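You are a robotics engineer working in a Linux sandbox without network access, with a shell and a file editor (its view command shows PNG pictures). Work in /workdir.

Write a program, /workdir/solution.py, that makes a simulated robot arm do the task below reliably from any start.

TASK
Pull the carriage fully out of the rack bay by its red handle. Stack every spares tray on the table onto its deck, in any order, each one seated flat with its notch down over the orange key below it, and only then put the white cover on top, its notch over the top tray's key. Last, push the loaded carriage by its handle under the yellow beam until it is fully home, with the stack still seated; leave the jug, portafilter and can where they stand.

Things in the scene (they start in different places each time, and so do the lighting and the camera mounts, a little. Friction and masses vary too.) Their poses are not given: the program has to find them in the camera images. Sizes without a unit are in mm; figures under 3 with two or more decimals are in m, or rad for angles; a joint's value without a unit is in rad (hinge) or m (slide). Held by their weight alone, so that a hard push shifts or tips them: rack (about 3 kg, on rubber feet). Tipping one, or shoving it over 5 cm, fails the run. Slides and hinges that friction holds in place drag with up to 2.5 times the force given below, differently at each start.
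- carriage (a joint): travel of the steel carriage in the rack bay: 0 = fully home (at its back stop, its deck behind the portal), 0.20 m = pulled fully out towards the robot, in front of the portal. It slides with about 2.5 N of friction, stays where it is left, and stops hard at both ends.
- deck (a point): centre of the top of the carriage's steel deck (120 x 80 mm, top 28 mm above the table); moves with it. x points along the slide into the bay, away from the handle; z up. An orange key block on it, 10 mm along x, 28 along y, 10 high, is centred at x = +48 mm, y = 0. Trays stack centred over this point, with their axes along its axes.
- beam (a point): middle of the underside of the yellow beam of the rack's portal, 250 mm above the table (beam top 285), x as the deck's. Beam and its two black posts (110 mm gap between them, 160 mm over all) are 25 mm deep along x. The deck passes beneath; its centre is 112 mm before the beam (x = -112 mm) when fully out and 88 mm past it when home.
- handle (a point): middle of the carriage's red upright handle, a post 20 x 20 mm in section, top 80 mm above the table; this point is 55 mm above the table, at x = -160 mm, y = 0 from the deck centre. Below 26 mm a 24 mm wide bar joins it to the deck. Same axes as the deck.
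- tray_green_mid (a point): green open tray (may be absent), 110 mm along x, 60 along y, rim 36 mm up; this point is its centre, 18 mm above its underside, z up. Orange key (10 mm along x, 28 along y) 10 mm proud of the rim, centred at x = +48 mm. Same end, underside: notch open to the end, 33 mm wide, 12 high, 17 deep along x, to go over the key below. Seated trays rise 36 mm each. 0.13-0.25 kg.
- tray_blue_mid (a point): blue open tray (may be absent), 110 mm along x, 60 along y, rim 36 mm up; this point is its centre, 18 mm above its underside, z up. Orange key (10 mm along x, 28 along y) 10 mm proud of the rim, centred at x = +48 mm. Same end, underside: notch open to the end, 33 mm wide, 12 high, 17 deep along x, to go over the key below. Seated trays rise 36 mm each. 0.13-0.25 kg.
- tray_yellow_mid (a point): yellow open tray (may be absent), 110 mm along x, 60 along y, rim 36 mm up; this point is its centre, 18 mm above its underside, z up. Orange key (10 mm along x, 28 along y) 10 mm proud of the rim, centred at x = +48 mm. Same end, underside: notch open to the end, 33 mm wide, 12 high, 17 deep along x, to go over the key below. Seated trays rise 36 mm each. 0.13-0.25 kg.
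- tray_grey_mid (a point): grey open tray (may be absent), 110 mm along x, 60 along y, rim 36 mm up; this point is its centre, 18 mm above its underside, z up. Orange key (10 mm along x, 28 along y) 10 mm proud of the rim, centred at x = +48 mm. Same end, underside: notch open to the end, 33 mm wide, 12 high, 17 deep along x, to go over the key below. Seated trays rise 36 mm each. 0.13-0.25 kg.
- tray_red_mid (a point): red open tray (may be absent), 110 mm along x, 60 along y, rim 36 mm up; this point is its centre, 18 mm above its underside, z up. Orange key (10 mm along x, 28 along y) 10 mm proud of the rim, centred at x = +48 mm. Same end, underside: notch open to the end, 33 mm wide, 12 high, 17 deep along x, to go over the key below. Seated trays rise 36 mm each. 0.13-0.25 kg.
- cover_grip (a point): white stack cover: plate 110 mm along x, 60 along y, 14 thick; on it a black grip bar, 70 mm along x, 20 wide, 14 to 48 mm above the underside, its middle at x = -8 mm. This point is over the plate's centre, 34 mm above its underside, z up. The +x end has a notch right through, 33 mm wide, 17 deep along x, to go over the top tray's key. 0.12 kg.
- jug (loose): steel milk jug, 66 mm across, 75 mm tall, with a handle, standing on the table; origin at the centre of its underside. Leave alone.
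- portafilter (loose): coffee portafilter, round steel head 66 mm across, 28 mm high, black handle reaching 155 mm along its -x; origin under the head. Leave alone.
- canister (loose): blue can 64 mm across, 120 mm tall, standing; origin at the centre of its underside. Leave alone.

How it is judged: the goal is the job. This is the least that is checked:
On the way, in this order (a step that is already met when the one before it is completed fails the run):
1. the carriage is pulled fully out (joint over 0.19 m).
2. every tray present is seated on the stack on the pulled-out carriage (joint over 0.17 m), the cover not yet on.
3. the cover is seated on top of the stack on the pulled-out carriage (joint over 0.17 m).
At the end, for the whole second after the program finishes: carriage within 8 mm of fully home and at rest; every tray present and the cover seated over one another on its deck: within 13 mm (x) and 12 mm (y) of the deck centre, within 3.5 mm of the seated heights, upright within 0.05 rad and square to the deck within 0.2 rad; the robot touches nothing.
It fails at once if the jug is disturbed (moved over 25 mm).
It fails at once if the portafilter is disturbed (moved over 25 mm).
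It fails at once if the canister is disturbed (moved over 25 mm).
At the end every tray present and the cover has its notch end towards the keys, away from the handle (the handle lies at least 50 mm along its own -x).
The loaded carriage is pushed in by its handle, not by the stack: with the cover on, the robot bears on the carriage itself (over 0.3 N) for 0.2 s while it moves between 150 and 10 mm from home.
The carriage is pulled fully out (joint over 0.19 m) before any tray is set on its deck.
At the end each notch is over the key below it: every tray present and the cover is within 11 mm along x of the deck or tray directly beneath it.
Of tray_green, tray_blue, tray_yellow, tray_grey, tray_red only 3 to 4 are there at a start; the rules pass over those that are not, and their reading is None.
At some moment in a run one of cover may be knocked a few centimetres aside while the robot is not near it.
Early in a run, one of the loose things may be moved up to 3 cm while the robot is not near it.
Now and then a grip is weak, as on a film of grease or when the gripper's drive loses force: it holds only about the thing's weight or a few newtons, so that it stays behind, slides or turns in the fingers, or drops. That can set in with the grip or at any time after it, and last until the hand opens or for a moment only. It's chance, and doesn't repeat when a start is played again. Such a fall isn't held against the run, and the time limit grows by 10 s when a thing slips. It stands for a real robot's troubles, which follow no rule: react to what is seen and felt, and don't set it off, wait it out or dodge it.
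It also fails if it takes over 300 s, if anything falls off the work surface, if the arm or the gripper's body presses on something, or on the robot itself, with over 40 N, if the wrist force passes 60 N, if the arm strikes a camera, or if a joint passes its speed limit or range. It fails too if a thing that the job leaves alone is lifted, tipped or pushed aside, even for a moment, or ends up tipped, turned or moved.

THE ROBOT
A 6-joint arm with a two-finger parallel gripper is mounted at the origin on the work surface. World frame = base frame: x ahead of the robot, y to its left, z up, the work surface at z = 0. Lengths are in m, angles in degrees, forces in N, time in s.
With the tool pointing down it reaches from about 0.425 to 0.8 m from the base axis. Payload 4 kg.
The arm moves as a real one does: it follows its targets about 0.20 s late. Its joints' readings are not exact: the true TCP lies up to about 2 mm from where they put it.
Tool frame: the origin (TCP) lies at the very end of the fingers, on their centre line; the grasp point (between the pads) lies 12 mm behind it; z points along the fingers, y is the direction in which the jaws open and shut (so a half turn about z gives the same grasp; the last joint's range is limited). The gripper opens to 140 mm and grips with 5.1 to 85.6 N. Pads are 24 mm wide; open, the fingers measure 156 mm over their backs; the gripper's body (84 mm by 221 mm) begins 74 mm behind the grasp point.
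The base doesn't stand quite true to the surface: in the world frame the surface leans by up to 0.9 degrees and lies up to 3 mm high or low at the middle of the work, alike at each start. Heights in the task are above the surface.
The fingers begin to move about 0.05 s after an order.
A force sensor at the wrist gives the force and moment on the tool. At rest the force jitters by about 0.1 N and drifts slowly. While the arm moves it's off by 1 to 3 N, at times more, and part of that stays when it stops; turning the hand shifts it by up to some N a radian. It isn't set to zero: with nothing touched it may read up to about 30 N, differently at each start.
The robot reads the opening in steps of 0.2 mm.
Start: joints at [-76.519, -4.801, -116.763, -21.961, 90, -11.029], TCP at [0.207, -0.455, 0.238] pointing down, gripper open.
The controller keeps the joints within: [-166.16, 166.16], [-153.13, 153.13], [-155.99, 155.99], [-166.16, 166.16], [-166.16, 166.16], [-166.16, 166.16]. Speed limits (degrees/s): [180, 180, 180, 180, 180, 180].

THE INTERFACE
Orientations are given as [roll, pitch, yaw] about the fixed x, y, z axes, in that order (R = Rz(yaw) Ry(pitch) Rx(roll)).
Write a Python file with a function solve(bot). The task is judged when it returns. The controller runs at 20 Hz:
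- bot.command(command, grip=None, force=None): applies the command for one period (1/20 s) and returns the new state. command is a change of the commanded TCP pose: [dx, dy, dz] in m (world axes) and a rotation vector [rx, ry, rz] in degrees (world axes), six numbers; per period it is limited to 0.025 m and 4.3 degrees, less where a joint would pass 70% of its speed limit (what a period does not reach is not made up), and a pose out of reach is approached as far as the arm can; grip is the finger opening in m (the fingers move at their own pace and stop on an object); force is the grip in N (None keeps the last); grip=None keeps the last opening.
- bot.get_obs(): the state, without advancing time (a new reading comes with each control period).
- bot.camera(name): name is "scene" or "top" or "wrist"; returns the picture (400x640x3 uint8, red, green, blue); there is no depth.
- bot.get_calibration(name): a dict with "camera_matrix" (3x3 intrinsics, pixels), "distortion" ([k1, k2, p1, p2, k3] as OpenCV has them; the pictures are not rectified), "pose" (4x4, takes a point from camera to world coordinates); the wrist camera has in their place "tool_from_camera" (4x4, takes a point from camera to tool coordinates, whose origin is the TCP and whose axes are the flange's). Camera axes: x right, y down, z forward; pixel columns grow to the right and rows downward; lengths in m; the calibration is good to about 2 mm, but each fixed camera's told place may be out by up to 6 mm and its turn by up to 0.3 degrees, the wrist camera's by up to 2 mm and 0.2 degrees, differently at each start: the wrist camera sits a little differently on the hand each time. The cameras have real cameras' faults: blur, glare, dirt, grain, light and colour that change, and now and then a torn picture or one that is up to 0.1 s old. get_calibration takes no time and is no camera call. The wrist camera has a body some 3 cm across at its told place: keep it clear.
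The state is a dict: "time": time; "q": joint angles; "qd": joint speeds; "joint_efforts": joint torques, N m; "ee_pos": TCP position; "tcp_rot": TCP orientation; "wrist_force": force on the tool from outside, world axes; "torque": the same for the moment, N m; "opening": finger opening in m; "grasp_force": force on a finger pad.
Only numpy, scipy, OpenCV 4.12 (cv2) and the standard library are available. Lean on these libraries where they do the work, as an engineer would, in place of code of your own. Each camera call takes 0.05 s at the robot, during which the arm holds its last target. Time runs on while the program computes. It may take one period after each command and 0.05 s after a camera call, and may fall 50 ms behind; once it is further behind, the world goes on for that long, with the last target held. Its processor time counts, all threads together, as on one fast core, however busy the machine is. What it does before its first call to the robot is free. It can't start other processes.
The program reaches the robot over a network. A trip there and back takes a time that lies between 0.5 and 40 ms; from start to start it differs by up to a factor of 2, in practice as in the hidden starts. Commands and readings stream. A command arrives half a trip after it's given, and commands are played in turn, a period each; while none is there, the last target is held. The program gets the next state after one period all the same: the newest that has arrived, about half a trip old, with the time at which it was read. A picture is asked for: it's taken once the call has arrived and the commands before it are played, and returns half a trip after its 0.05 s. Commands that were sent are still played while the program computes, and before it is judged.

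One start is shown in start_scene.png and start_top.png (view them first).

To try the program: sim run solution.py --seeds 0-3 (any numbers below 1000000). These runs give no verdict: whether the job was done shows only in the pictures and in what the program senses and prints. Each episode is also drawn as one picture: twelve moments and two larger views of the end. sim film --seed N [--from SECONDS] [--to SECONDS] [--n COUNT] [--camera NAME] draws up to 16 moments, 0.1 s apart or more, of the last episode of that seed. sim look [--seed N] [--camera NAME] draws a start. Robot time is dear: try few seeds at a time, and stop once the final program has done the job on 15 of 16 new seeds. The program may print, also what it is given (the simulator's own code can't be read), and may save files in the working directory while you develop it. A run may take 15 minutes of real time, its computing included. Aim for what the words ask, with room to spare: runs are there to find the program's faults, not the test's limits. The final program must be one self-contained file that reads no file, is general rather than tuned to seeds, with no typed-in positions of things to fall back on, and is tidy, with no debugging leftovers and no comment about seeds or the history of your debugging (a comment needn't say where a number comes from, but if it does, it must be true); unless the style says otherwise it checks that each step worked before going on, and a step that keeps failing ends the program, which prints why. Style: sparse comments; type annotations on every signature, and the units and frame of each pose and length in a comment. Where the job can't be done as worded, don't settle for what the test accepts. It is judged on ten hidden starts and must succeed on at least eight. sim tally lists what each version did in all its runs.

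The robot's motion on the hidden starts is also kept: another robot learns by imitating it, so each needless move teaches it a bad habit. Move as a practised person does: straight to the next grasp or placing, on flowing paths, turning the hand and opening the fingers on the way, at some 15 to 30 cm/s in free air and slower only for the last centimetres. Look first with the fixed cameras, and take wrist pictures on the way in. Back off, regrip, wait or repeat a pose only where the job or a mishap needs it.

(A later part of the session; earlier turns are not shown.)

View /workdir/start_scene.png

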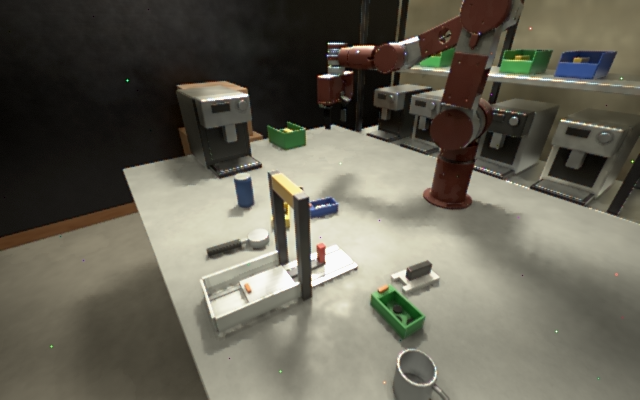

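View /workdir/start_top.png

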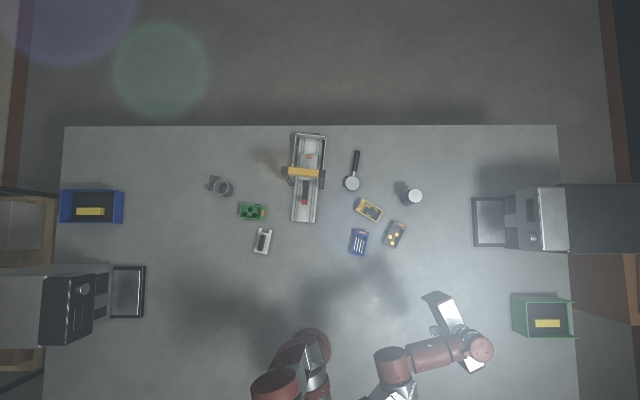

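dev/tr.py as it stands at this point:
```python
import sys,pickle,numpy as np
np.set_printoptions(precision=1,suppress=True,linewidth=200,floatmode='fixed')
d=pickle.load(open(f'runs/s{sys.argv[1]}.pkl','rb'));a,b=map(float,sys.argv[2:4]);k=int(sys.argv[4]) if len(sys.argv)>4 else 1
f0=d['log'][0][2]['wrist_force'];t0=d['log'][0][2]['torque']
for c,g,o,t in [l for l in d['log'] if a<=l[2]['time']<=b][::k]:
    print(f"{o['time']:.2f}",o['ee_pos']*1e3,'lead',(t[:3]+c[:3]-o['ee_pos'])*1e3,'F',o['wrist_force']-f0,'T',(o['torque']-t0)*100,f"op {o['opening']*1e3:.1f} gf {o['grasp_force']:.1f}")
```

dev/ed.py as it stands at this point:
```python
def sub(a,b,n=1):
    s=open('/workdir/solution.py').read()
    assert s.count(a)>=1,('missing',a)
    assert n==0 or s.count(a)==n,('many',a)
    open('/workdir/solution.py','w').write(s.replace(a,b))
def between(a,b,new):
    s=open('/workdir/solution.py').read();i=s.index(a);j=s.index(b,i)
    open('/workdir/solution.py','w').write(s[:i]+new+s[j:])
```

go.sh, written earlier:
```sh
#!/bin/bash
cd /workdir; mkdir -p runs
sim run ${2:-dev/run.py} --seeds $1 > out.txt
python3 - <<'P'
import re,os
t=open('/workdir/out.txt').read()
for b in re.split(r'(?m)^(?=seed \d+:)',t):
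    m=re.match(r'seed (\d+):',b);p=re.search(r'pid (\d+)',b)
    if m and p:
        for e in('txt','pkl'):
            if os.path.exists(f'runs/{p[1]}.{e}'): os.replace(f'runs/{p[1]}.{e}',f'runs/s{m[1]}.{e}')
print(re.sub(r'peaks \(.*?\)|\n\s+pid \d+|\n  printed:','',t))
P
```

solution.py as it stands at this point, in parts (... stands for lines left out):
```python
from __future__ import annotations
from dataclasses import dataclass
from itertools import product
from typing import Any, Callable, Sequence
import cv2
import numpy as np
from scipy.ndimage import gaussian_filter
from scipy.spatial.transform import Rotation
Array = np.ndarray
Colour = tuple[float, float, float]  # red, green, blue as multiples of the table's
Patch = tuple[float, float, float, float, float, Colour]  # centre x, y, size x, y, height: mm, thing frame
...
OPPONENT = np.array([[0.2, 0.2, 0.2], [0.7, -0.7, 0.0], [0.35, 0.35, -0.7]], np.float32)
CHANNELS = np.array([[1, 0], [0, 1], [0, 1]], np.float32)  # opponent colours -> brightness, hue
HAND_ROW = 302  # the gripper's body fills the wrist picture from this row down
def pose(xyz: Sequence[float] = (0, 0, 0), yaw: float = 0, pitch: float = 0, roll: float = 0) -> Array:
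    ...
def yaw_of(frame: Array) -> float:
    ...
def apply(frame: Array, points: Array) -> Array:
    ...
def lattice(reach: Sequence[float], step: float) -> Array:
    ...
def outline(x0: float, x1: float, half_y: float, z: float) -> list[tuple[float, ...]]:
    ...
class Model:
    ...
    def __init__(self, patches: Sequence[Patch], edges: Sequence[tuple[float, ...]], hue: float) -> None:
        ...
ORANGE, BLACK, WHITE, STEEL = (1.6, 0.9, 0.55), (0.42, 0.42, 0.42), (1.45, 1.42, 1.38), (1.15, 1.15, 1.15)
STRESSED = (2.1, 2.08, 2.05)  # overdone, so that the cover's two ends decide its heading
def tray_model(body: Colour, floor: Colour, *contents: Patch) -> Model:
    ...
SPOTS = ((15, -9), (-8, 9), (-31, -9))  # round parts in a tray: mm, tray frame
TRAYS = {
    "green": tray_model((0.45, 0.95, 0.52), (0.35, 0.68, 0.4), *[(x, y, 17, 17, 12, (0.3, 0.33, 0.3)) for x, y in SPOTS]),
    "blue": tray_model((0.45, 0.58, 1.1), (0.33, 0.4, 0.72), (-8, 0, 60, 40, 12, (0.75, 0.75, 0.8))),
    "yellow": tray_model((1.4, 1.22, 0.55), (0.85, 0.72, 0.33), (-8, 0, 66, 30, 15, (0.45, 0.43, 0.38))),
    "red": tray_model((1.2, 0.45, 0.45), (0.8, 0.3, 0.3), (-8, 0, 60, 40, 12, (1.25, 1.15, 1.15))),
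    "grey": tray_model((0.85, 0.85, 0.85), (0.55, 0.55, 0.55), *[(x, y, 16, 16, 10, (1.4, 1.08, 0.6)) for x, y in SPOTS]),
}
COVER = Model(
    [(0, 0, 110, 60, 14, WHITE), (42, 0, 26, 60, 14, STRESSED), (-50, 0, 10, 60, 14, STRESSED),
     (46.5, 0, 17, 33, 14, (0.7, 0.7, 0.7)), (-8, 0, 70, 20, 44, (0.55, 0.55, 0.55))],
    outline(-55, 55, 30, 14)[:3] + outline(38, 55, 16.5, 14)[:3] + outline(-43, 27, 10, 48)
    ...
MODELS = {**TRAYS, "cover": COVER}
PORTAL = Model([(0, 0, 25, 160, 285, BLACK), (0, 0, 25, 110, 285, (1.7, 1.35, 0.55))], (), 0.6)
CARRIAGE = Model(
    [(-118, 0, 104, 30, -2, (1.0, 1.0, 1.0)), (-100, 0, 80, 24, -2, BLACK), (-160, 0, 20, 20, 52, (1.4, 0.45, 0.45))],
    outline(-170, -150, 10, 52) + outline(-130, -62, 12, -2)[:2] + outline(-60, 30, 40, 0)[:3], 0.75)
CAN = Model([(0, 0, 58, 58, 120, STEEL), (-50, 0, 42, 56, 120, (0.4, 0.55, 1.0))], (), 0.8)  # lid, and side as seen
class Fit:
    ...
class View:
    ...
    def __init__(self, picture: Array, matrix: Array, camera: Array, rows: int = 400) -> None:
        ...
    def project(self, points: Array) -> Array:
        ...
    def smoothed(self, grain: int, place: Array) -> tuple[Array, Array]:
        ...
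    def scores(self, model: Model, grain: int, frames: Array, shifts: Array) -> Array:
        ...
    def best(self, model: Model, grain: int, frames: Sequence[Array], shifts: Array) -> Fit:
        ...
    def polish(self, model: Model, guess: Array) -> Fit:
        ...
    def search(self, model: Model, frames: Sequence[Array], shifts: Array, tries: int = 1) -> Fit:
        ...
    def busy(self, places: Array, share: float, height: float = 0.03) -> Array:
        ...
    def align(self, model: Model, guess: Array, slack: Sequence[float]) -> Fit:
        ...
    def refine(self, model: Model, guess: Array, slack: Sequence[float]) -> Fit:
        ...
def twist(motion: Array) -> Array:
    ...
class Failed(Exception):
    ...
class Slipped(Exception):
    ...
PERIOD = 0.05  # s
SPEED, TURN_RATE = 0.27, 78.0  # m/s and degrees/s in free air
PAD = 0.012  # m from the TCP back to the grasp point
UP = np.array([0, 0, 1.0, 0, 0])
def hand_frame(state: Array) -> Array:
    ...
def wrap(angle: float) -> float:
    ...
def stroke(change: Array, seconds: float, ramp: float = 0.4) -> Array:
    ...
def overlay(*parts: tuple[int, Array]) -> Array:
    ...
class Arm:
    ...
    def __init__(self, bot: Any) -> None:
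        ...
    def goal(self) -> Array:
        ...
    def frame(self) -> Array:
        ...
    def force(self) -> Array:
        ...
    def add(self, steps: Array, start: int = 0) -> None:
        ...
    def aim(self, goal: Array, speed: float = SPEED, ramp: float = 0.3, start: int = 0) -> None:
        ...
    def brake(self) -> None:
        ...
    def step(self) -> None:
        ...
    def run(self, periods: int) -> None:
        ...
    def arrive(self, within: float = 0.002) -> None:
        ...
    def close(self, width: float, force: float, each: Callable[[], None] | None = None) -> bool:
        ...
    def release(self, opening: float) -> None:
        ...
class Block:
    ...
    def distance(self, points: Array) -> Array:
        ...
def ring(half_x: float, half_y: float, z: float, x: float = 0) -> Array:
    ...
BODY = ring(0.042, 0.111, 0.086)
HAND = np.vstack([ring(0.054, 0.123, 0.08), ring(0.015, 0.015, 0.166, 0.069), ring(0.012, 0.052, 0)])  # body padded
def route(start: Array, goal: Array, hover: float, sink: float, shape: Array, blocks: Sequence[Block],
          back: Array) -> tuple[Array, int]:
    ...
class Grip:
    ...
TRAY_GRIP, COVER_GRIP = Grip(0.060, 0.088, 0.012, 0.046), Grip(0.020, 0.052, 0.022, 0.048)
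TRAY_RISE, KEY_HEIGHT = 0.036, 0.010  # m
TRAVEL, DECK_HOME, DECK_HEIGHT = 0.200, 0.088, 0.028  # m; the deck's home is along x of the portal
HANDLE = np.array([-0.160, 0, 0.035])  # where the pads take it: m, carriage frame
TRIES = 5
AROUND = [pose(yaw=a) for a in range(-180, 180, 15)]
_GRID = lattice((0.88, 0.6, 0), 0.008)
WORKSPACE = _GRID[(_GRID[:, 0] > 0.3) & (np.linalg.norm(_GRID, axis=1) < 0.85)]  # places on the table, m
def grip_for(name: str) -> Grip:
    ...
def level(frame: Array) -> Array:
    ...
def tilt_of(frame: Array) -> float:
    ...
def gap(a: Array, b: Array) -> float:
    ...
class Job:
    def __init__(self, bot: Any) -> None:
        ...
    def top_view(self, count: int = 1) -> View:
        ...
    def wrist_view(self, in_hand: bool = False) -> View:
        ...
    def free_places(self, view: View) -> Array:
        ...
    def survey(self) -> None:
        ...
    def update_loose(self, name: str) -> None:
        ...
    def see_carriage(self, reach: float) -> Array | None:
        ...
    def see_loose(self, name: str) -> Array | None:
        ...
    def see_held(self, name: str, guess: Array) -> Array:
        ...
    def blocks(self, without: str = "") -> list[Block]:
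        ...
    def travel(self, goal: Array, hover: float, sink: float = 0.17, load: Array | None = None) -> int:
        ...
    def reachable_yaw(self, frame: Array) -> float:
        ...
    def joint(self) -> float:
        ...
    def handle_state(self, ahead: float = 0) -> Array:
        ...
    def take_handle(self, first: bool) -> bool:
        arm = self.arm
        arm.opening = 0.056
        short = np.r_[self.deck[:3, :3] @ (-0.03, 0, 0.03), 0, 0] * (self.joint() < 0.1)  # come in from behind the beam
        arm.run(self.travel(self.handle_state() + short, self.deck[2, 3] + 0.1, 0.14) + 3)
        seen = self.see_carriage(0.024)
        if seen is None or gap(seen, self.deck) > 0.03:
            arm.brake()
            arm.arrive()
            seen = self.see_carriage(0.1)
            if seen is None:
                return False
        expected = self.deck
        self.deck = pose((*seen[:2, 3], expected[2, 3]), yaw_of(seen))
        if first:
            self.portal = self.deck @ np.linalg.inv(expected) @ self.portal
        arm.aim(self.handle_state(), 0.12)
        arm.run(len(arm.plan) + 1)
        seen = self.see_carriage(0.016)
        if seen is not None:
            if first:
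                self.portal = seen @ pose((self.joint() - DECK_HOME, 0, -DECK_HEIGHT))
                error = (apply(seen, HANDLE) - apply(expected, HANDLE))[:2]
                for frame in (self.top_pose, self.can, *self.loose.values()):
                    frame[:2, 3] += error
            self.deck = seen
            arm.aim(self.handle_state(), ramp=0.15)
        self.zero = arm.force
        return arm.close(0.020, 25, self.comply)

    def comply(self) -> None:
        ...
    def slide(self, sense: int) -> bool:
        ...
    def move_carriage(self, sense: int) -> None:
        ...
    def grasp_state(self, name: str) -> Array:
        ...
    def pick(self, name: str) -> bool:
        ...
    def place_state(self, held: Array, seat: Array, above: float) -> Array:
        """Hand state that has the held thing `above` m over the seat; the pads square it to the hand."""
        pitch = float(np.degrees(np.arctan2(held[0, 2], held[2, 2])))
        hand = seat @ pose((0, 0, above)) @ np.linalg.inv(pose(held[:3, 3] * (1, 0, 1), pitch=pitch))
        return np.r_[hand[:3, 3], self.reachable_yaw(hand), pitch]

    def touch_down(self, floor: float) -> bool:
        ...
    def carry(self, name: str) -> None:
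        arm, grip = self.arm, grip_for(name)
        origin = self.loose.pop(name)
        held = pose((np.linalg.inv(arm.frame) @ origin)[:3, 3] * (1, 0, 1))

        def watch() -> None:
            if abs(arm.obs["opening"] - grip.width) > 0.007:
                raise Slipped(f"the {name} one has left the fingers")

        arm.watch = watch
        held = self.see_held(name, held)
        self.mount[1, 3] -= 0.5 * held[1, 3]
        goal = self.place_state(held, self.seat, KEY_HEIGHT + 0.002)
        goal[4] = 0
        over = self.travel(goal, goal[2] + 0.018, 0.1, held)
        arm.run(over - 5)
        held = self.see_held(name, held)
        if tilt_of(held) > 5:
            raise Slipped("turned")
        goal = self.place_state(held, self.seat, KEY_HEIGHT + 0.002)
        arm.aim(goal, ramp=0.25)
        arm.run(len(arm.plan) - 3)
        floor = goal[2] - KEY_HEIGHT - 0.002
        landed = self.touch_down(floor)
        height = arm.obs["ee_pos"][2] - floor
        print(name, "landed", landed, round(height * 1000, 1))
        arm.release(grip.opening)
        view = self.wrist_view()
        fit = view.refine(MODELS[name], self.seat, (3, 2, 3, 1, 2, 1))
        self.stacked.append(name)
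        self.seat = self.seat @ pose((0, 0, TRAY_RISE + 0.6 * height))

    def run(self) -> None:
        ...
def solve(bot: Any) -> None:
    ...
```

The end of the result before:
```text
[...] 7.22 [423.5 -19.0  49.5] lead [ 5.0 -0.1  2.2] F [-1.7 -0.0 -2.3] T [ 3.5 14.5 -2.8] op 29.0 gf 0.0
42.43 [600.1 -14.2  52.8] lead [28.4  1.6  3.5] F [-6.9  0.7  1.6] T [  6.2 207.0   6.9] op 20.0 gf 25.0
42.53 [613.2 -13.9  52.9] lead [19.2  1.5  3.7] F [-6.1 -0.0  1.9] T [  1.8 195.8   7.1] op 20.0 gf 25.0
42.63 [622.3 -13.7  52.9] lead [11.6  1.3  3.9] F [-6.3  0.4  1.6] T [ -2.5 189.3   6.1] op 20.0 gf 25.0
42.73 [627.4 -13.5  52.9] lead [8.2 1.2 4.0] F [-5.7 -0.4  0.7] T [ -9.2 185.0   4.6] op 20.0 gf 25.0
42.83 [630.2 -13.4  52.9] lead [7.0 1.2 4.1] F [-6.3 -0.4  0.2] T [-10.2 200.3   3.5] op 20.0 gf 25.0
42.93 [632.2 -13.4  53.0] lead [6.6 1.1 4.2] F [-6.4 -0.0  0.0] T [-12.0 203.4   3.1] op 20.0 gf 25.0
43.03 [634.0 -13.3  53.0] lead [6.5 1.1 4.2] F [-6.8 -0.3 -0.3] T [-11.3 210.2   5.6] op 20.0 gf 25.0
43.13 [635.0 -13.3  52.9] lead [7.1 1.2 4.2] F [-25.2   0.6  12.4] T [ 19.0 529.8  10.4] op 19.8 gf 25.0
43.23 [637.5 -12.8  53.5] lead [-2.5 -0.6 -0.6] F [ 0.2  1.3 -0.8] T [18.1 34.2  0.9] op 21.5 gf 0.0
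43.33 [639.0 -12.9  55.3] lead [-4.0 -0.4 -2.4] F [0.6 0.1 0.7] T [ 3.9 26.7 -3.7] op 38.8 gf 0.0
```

```bash
cd /workdir; sim film --seed 3 --from 37.6 --to 43.6 --n 16 --camera scene; python3 dev/tr.py 3 37.5 39.4 2;  python3 dev/tr.py 3 40.8 42.4 2
```

```text
picture: /workdir/pics/part_0_3.png
37.53 [588.6 -14.7 197.8] lead [-0.5 -0.0 -3.3] F [-0.1  0.1 -1.1] T [ 3.5 -6.8 -3.1] op 20.0 gf 30.0
37.63 [588.6 -14.7 196.5] lead [-0.5 -0.0 -3.2] F [-0.1 -0.1 -1.2] T [ 3.2 -6.4 -3.1] op 20.0 gf 30.0
37.73 [589.1 -14.8 196.0] lead [-0.9  0.0 -3.9] F [-0.3  0.1  0.7] T [ 2.1 -3.6 -3.6] op 20.0 gf 30.0
37.83 [589.6 -14.9 195.6] lead [-1.5  0.2 -0.8] F [-1.3  0.1  3.9] T [ 0.2  2.7 -3.1] op 20.0 gf 30.0
37.93 [588.5 -14.7 193.3] lead [-0.4 -0.0  1.6] F [-0.1  0.4 -1.1] T [ 3.5 -3.4 -3.0] op 29.0 gf 0.0
38.17 [588.0 -14.6 193.8] lead [ 0.1 -0.2  3.2] F [-0.3 -0.1 -0.4] T [ 3.3 -4.1 -3.1] op 53.0 gf 0.0
38.27 [588.1 -14.6 194.8] lead [-0.0 -0.1 10.6] F [-0.2 -0.2 -0.3] T [ 2.1 -5.8 -3.5] op 55.7 gf 0.0
38.37 [587.8 -14.5 197.8] lead [ 0.3 -0.2 17.8] F [-0.5  0.3 -1.1] T [ 4.3 -4.5 -3.4] op 55.9 gf 0.0
38.47 [588.3 -14.7 205.7] lead [-0.2 -0.1 18.0] F [-0.2 -0.0 -0.3] T [ 1.4 -4.0 -3.3] op 56.1 gf 0.0
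38.57 [589.1 -14.7 215.4] lead [-4.7 -0.1 16.3] F [ 0.2 -0.0  0.4] T [ 3.5 -5.6 -3.2] op 56.1 gf 0.0
38.67 [588.0 -14.7 223.3] lead [-23.6  -0.7  15.8] F [ 0.6 -0.2  0.1] T [  2.4 -12.8  -3.1] op 56.1 gf 0.0
38.77 [581.1 -14.7 231.1] lead [-52.8  -1.7   8.0] F [1.0 0.4 0.2] T [  4.7 -21.7  -2.9] op 56.1 gf 0.0
38.87 [562.1 -15.7 238.5] lead [-70.8  -1.8 -10.2] F [ 1.4 -0.6  1.3] T [  3.1 -20.4  -3.0] op 56.1 gf 0.0
38.97 [532.1 -16.6 239.5] lead [-69.3  -1.6 -25.0] F [-0.2 -0.5  1.6] T [ 3.5 -5.0 -2.7] op 56.1 gf 0.0
39.07 [499.9 -17.5 232.3] lead [-56.8  -1.3 -31.6] F [-0.9 -0.2  1.6] T [ 3.3  4.5 -3.4] op 56.1 gf 0.0
39.17 [472.0 -18.1 220.2] lead [-39.3  -1.0 -33.4] F [-1.3 -1.0  0.5] T [ 3.2  9.5 -3.8] op 56.1 gf 0.0
39.27 [452.0 -18.5 206.7] lead [-21.9  -0.6 -33.8] F [-0.9  0.2 -0.0] T [ 2.7 11.0 -2.9] op 56.1 gf 0.0
39.37 [440.5 -18.8 192.8] lead [-10.5  -0.3 -33.7] F [-1.5  0.2  0.1] T [ 3.5  9.4 -3.4] op 56.1 gf 0.0
40.83 [429.7 -18.8  52.6] lead [-0.4  0.2 -2.2] F [-6.8  1.6 10.9] T [ 32.6 151.0  -2.0] op 20.0 gf 25.0
40.93 [430.5 -18.8  52.6] lead [-1.1  0.4 -1.2] F [-6.2  2.2 12.8] T [ 42.7 149.5  -3.3] op 20.0 gf 25.0
41.03 [430.6 -18.8  52.6] lead [ 0.6  0.7 -0.2] F [-6.4  2.2 12.0] T [ 42.2 153.5  -1.7] op 20.0 gf 25.0
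41.13 [430.7 -18.8  52.6] lead [7.0 1.1 0.8] F [-6.8  1.9 10.1] T [ 38.4 157.2   1.7] op 20.0 gf 25.0
41.23 [432.0 -18.7  52.7] lead [17.6  1.5  1.7] F [-7.7  0.6  5.3] T [ 13.8 175.3   5.0] op 20.0 gf 25.0
41.33 [437.2 -18.6  52.7] lead [27.4  1.7  2.3] F [-8.1 -0.5  3.2] T [ -2.2 210.7   7.3] op 20.0 gf 25.0
41.43 [446.9 -18.3  52.7] lead [33.3  1.8  2.5] F [-8.7 -1.4 -0.4] T [-14.6 213.1   4.7] op 20.0 gf 25.0
41.53 [459.9 -18.0  52.7] lead [35.9  1.6  2.5] F [-8.3  0.2 -1.8] T [-16.6 211.0   5.7] op 20.0 gf 25.0
41.63 [474.7 -17.6  52.7] lead [36.9  1.6  2.4] F [-8.1 -0.4 -1.8] T [-10.2 211.7   6.0] op 20.0 gf 25.0
41.73 [490.2 -17.2  52.7] lead [37.0  1.5  2.2] F [-7.9 -0.5 -1.6] T [ -2.6 213.5   5.1] op 20.0 gf 25.0
41.83 [506.1 -16.7  52.7] lead [36.8  1.5  2.1] F [-8.0 -0.2 -0.0] T [  3.9 213.2   6.2] op 20.0 gf 25.0
41.93 [522.0 -16.3  52.7] lead [36.6  1.4  2.2] F [-7.5  0.4  1.7] T [  9.9 212.2   6.5] op 20.0 gf 25.0
42.03 [537.9 -15.9  52.7] lead [36.3  1.4  2.5] F [-7.8  1.3  2.2] T [ 14.4 212.7   6.7] op 20.0 gf 25.0
42.13 [553.7 -15.5  52.7] lead [36.2  1.5  2.8] F [-7.3  1.8  2.6] T [ 15.2 213.2   7.5] op 20.0 gf 25.0
42.23 [569.4 -15.1  52.7] lead [36.1  1.6  3.0] F [-7.8  1.4  1.6] T [ 13.3 214.2   7.8] op 20.0 gf 25.0
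42.33 [585.0 -14.7  52.8] lead [34.3  1.7  3.3] F [-7.7  0.9  2.0] T [  9.8 214.3   7.6] op 20.0 gf 25.0
```

View /workdir/pics/part_0_3.png

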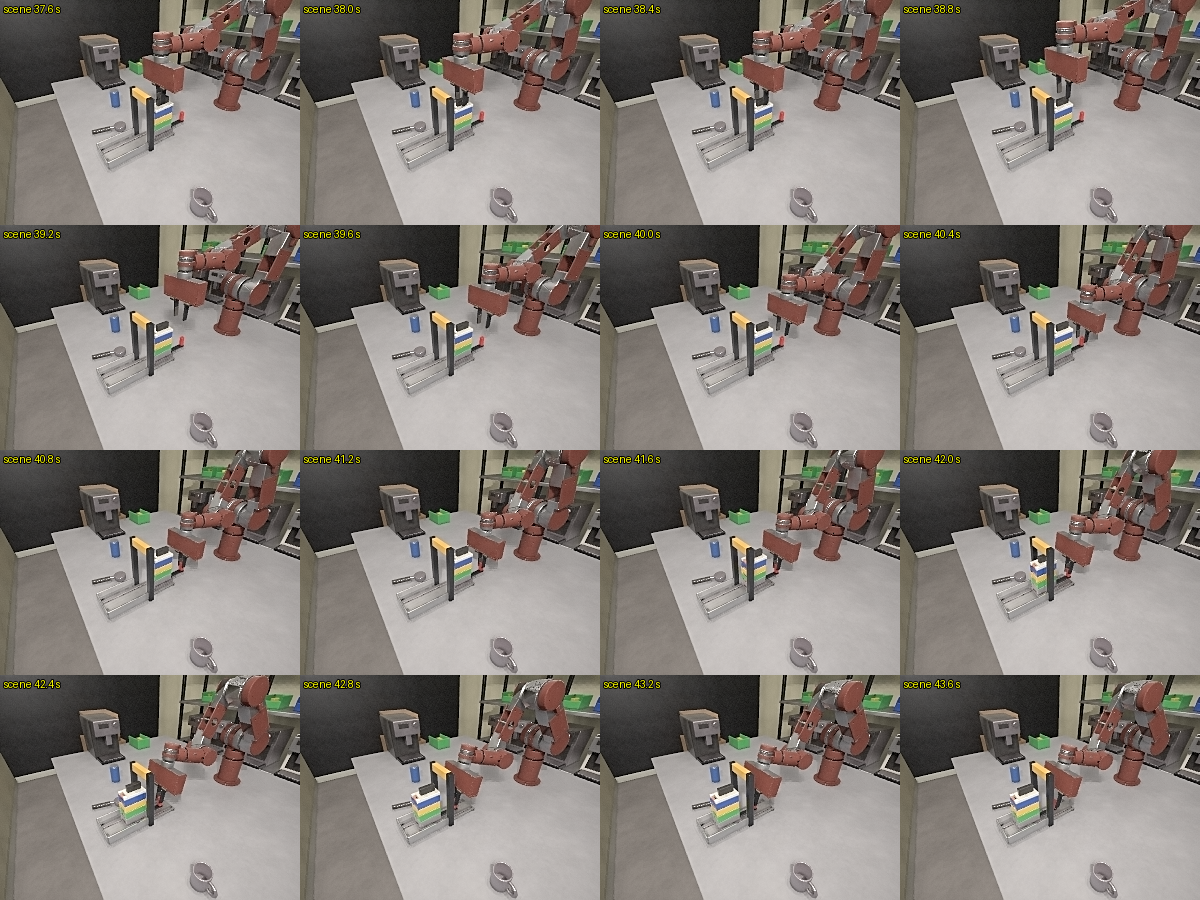

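```bash
cd /workdir; sim film --seed 3 --from 43.6 --to 45.2 --n 16 --camera scene; python3 dev/tr.py 3 43.3 46 2
```

View /workdir/pics/part_1_3.png

```text
picture: /workdir/pics/part_1_3.png
43.33 [639.0 -12.9  55.3] lead [-4.0 -0.4 -2.4] F [0.6 0.1 0.7] T [ 3.9 26.7 -3.7] op 38.8 gf 0.0
43.52 [635.7 -13.0  52.9] lead [-2.4 -0.3  1.0] F [-0.3  0.1 -0.1] T [ 1.8 37.6 -3.1] op 55.5 gf 0.0
43.62 [635.0 -13.2  52.8] lead [-9.7 -0.4  5.9] F [ 0.7  0.0 -0.3] T [ 2.5 33.0 -3.1] op 55.9 gf 0.0
43.72 [631.5 -13.2  54.0] lead [-18.3  -0.7  12.0] F [ 0.1  0.2 -0.6] T [ 2.8 33.0 -3.6] op 56.1 gf 0.0
43.82 [624.4 -13.5  59.2] lead [-23.8  -0.7  14.3] F [-0.0 -0.2 -0.7] T [ 2.4 34.1 -3.9] op 56.1 gf 0.0
43.92 [614.4 -13.9  66.0] lead [-24.4  -0.6  13.9] F [-0.4  0.2 -0.3] T [ 3.0 35.6 -2.9] op 56.1 gf 0.0
44.02 [603.3 -14.2  73.3] lead [-17.9  -0.4   9.4] F [-0.3 -0.0  0.0] T [ 1.8 39.4 -3.7] op 56.1 gf 0.0
44.12 [594.3 -14.5  79.4] lead [-9.2 -0.2  3.5] F [-0.6 -0.1  0.3] T [ 2.8 42.1 -3.4] op 56.1 gf 0.0
44.22 [589.3 -14.6  82.4] lead [-4.2 -0.1  0.4] F [-0.8 -0.0  0.1] T [ 2.6 40.1 -3.3] op 56.1 gf 0.0
```

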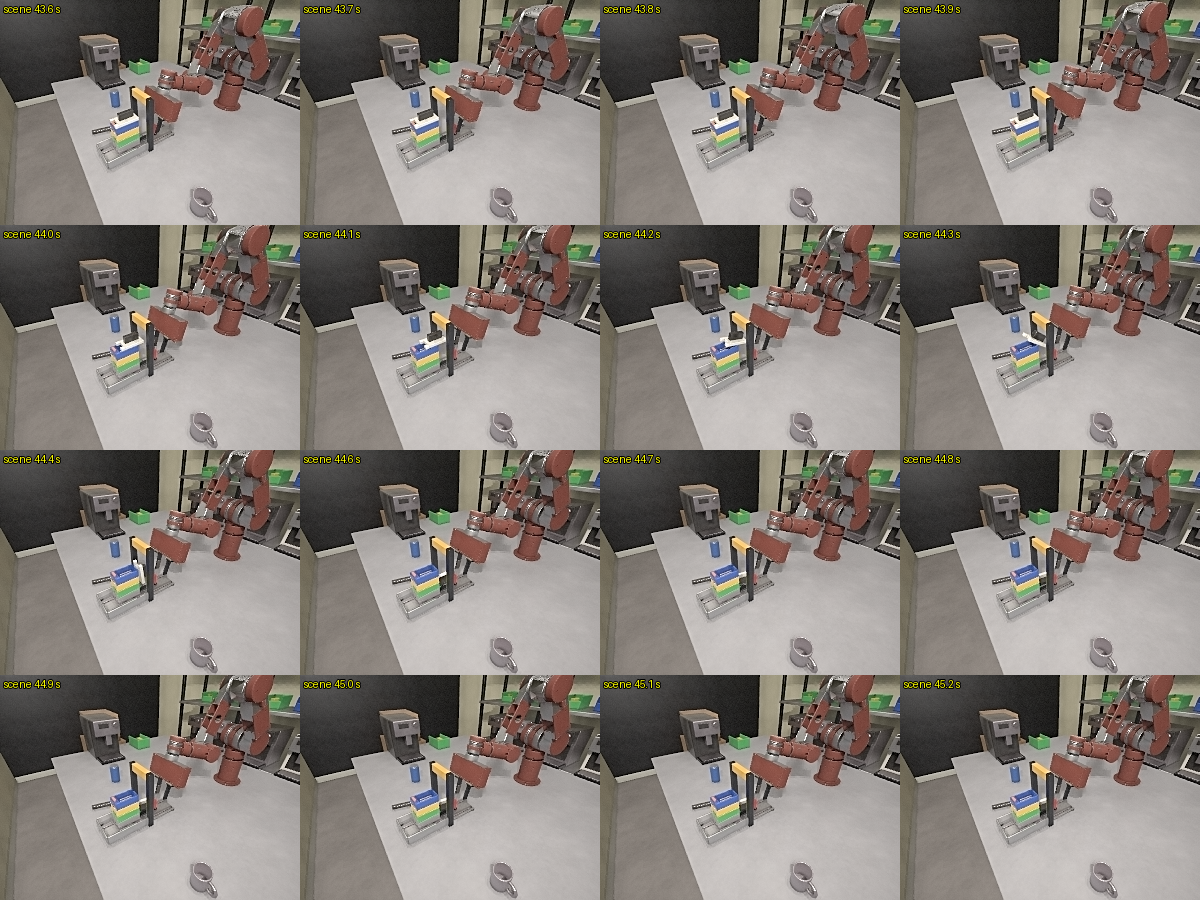

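```bash
cd /workdir; python3 - <<'E'
import sys;sys.path.insert(0,'dev')
from ed import *
sub("        arm.run(len(arm.plan) + 1)\n        seen = self.see_carriage(0.016)","        arm.run(len(arm.plan) + 3)\n        seen = self.see_carriage(0.016)")
sub("arm.aim(self.handle_state(), ramp=0.15)","arm.add(stroke((self.handle_state() - arm.goal) * (1, 1, 0, 1, 0), 0, 0.1))")
sub("if tilt_of(held) > 5:","if tilt_of(held) > 7:")
sub("pitch = float(np.degrees(np.arctan2(held[0, 2], held[2, 2])))","pitch = 0.0")
E
time dev/go.sh 1,4,6,8,9,11; grep -h -E "carry|slide|touch" runs/s1.txt
```

```text
seed 1: ran (46.92 s, 0.66 s of it while the program computed)
  : {'wrist_N': 23.96, 'joint_speed': 0.5}
    7.3 line 7.8348752072814065 0.006814141497886304 vision 9.22427577327858 0.00848926117779094
    14.2 grey landed True -2.1
    20.3 yellow landed True -0.0
    26.0 blue landed True 0.0
    32.2 red landed True 0.6
    38.8 cover landed True 0.0
    44.5 line 7.832724773554155 0.034313436737331476 vision 3.185820916306005 0.03905771197620423
    45.4 done: the stack is loaded and the carriage is home
seed 4: ran (42.64 s, 0.72 s of it while the program computed)
  : {'wrist_N': 23.45, 'joint_speed': 0.33}
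    7.0 line -7.058989622464872 0.020280776076754353 vision -6.590757106504113 0.019731096908095845
    7.0 the handle slipped or was missed; taking it again
    16.6 green landed True 9.9
    22.0 red landed True 6.3
    27.7 grey landed True 0.2
    34.5 cover landed True -0.3
    40.1 line -6.805326805155676 -0.0018792803923333712 vision -7.014748262667008 -0.0014098489008978268
    41.0 done: the stack is loaded and the carriage is home
seed 6: ran (49.48 s, 0.86 s of it while the program computed)
  : {'wrist_N': 21.98, 'joint_speed': 0.61}
    6.9 line -2.0225278815678456 -0.003025279067523921 vision -2.199223173670718 -0.003268998787509342
    6.9 the handle slipped or was missed; taking it again
    16.1 blue landed True 13.2
    22.6 green landed True 4.5
    28.8 yellow landed True 6.2
    34.7 red landed True -0.5
    41.4 cover landed True -1.3
    47.1 line -2.0942950953092843 -0.008770442246585188 vision -2.254341875150976 -0.00848470393095637
    47.9 done: the stack is loaded and the carriage is home
seed 8: ran (40.16 s, 0.68 s of it while the program computed)
  : {'wrist_N': 20.94, 'joint_speed': 0.55}
    7.0 line 5.142656795859223 0.016028531609548213 vision 4.80577649562075 0.01737897814034451
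    13.5 green landed True 1.8
    20.2 yellow landed True 1.7
    26.3 blue landed True 0.2
    32.0 cover landed True 8.1
    37.6 line 5.166796326369881 0.03372565622800698 vision 4.933940032651675 0.033942764157877295
    38.5 done: the stack is loaded and the carriage is home
seed 9: ran (40.93 s, 0.76 s of it while the program computed)
  : {'wrist_N': 15.7, 'joint_speed': 0.56}
    6.9 line 4.975306368261927 -0.02556926187838099 vision 4.787683859506971 -0.025844128201383085
    13.6 green landed True 0.6
    20.1 red landed True 1.0
    27.0 blue landed True -0.0
    33.4 cover landed True 0.4
    38.5 line 4.980511111556812 -0.008275265904592509 vision 4.706889310445634 -0.00837439682929262
    39.4 done: the stack is loaded and the carriage is home
seed 11: ran (38.9 s, 0.69 s of it while the program computed)
  : {'wrist_N': 12.74, 'joint_speed': 0.53}
    7.3 line -7.950700925743752 0.023244723605270266 vision -8.196782008746455 0.023082034222539963
    13.2 blue landed True 6.7
    19.5 green landed True 2.3
    25.0 red landed True 1.7
    31.1 cover landed True 1.5
    36.5 line -7.941837912952826 -0.004314516291076778 vision -8.288312303993777 -0.003669002383570215
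    37.4 done: the stack is loaded and the carriage is home
seed 1 drawn, picture: /workdir/pics/film_25_1.png
seed 4 drawn, picture: /workdir/pics/film_25_4.png
seed 6 drawn, picture: /workdir/pics/film_25_6.png
seed 8 drawn, picture: /workdir/pics/film_25_8.png
seed 9 drawn, picture: /workdir/pics/film_25_9.png
seed 11 drawn, picture: /workdir/pics/film_25_11.png
6 run

  7.34 slide ['-1'] -> True deck (602.1 28.6 30.0 | r0.0 p0.0 y7.83) j 0.2000 mount 0.36
 14.18 touch_down [] -> True seat (601.1 28.5 30.0 | r0.0 p0.0 y7.83) hand (600.0 28.1 40.5 | r-0.1 p-0.2 y7.83)
 14.32 carry ['grey'] -> None
 20.33 touch_down [] -> True seat (601.1 28.5 64.8 | r0.0 p0.0 y7.83) hand (603.8 28.8 77.4 | r-0.0 p-0.1 y7.84)
 20.48 carry ['yellow'] -> None
 25.96 touch_down [] -> True seat (601.1 28.5 100.8 | r0.0 p0.0 y7.83) hand (603.7 28.7 114.5 | r-0.0 p-0.2 y7.85)
 26.11 carry ['blue'] -> None
 32.23 touch_down [] -> True seat (601.1 28.5 136.8 | r0.0 p0.0 y7.83) hand (603.6 28.5 150.9 | r-0.1 p-0.2 y7.83)
 32.38 carry ['red'] -> None
 38.76 touch_down [] -> True seat (601.1 28.5 173.1 | r0.0 p0.0 y7.83) hand (603.3 28.7 197.2 | r-0.0 p-0.1 y7.84)
 38.91 carry ['cover'] -> None
 44.49 slide ['1'] -> True deck (801.4 56.1 49.0 | r0.0 p0.0 y7.83) j -0.0000 mount -1.36

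real	1m35.621s
user	0m0.052s
sys	0m0.018s
```

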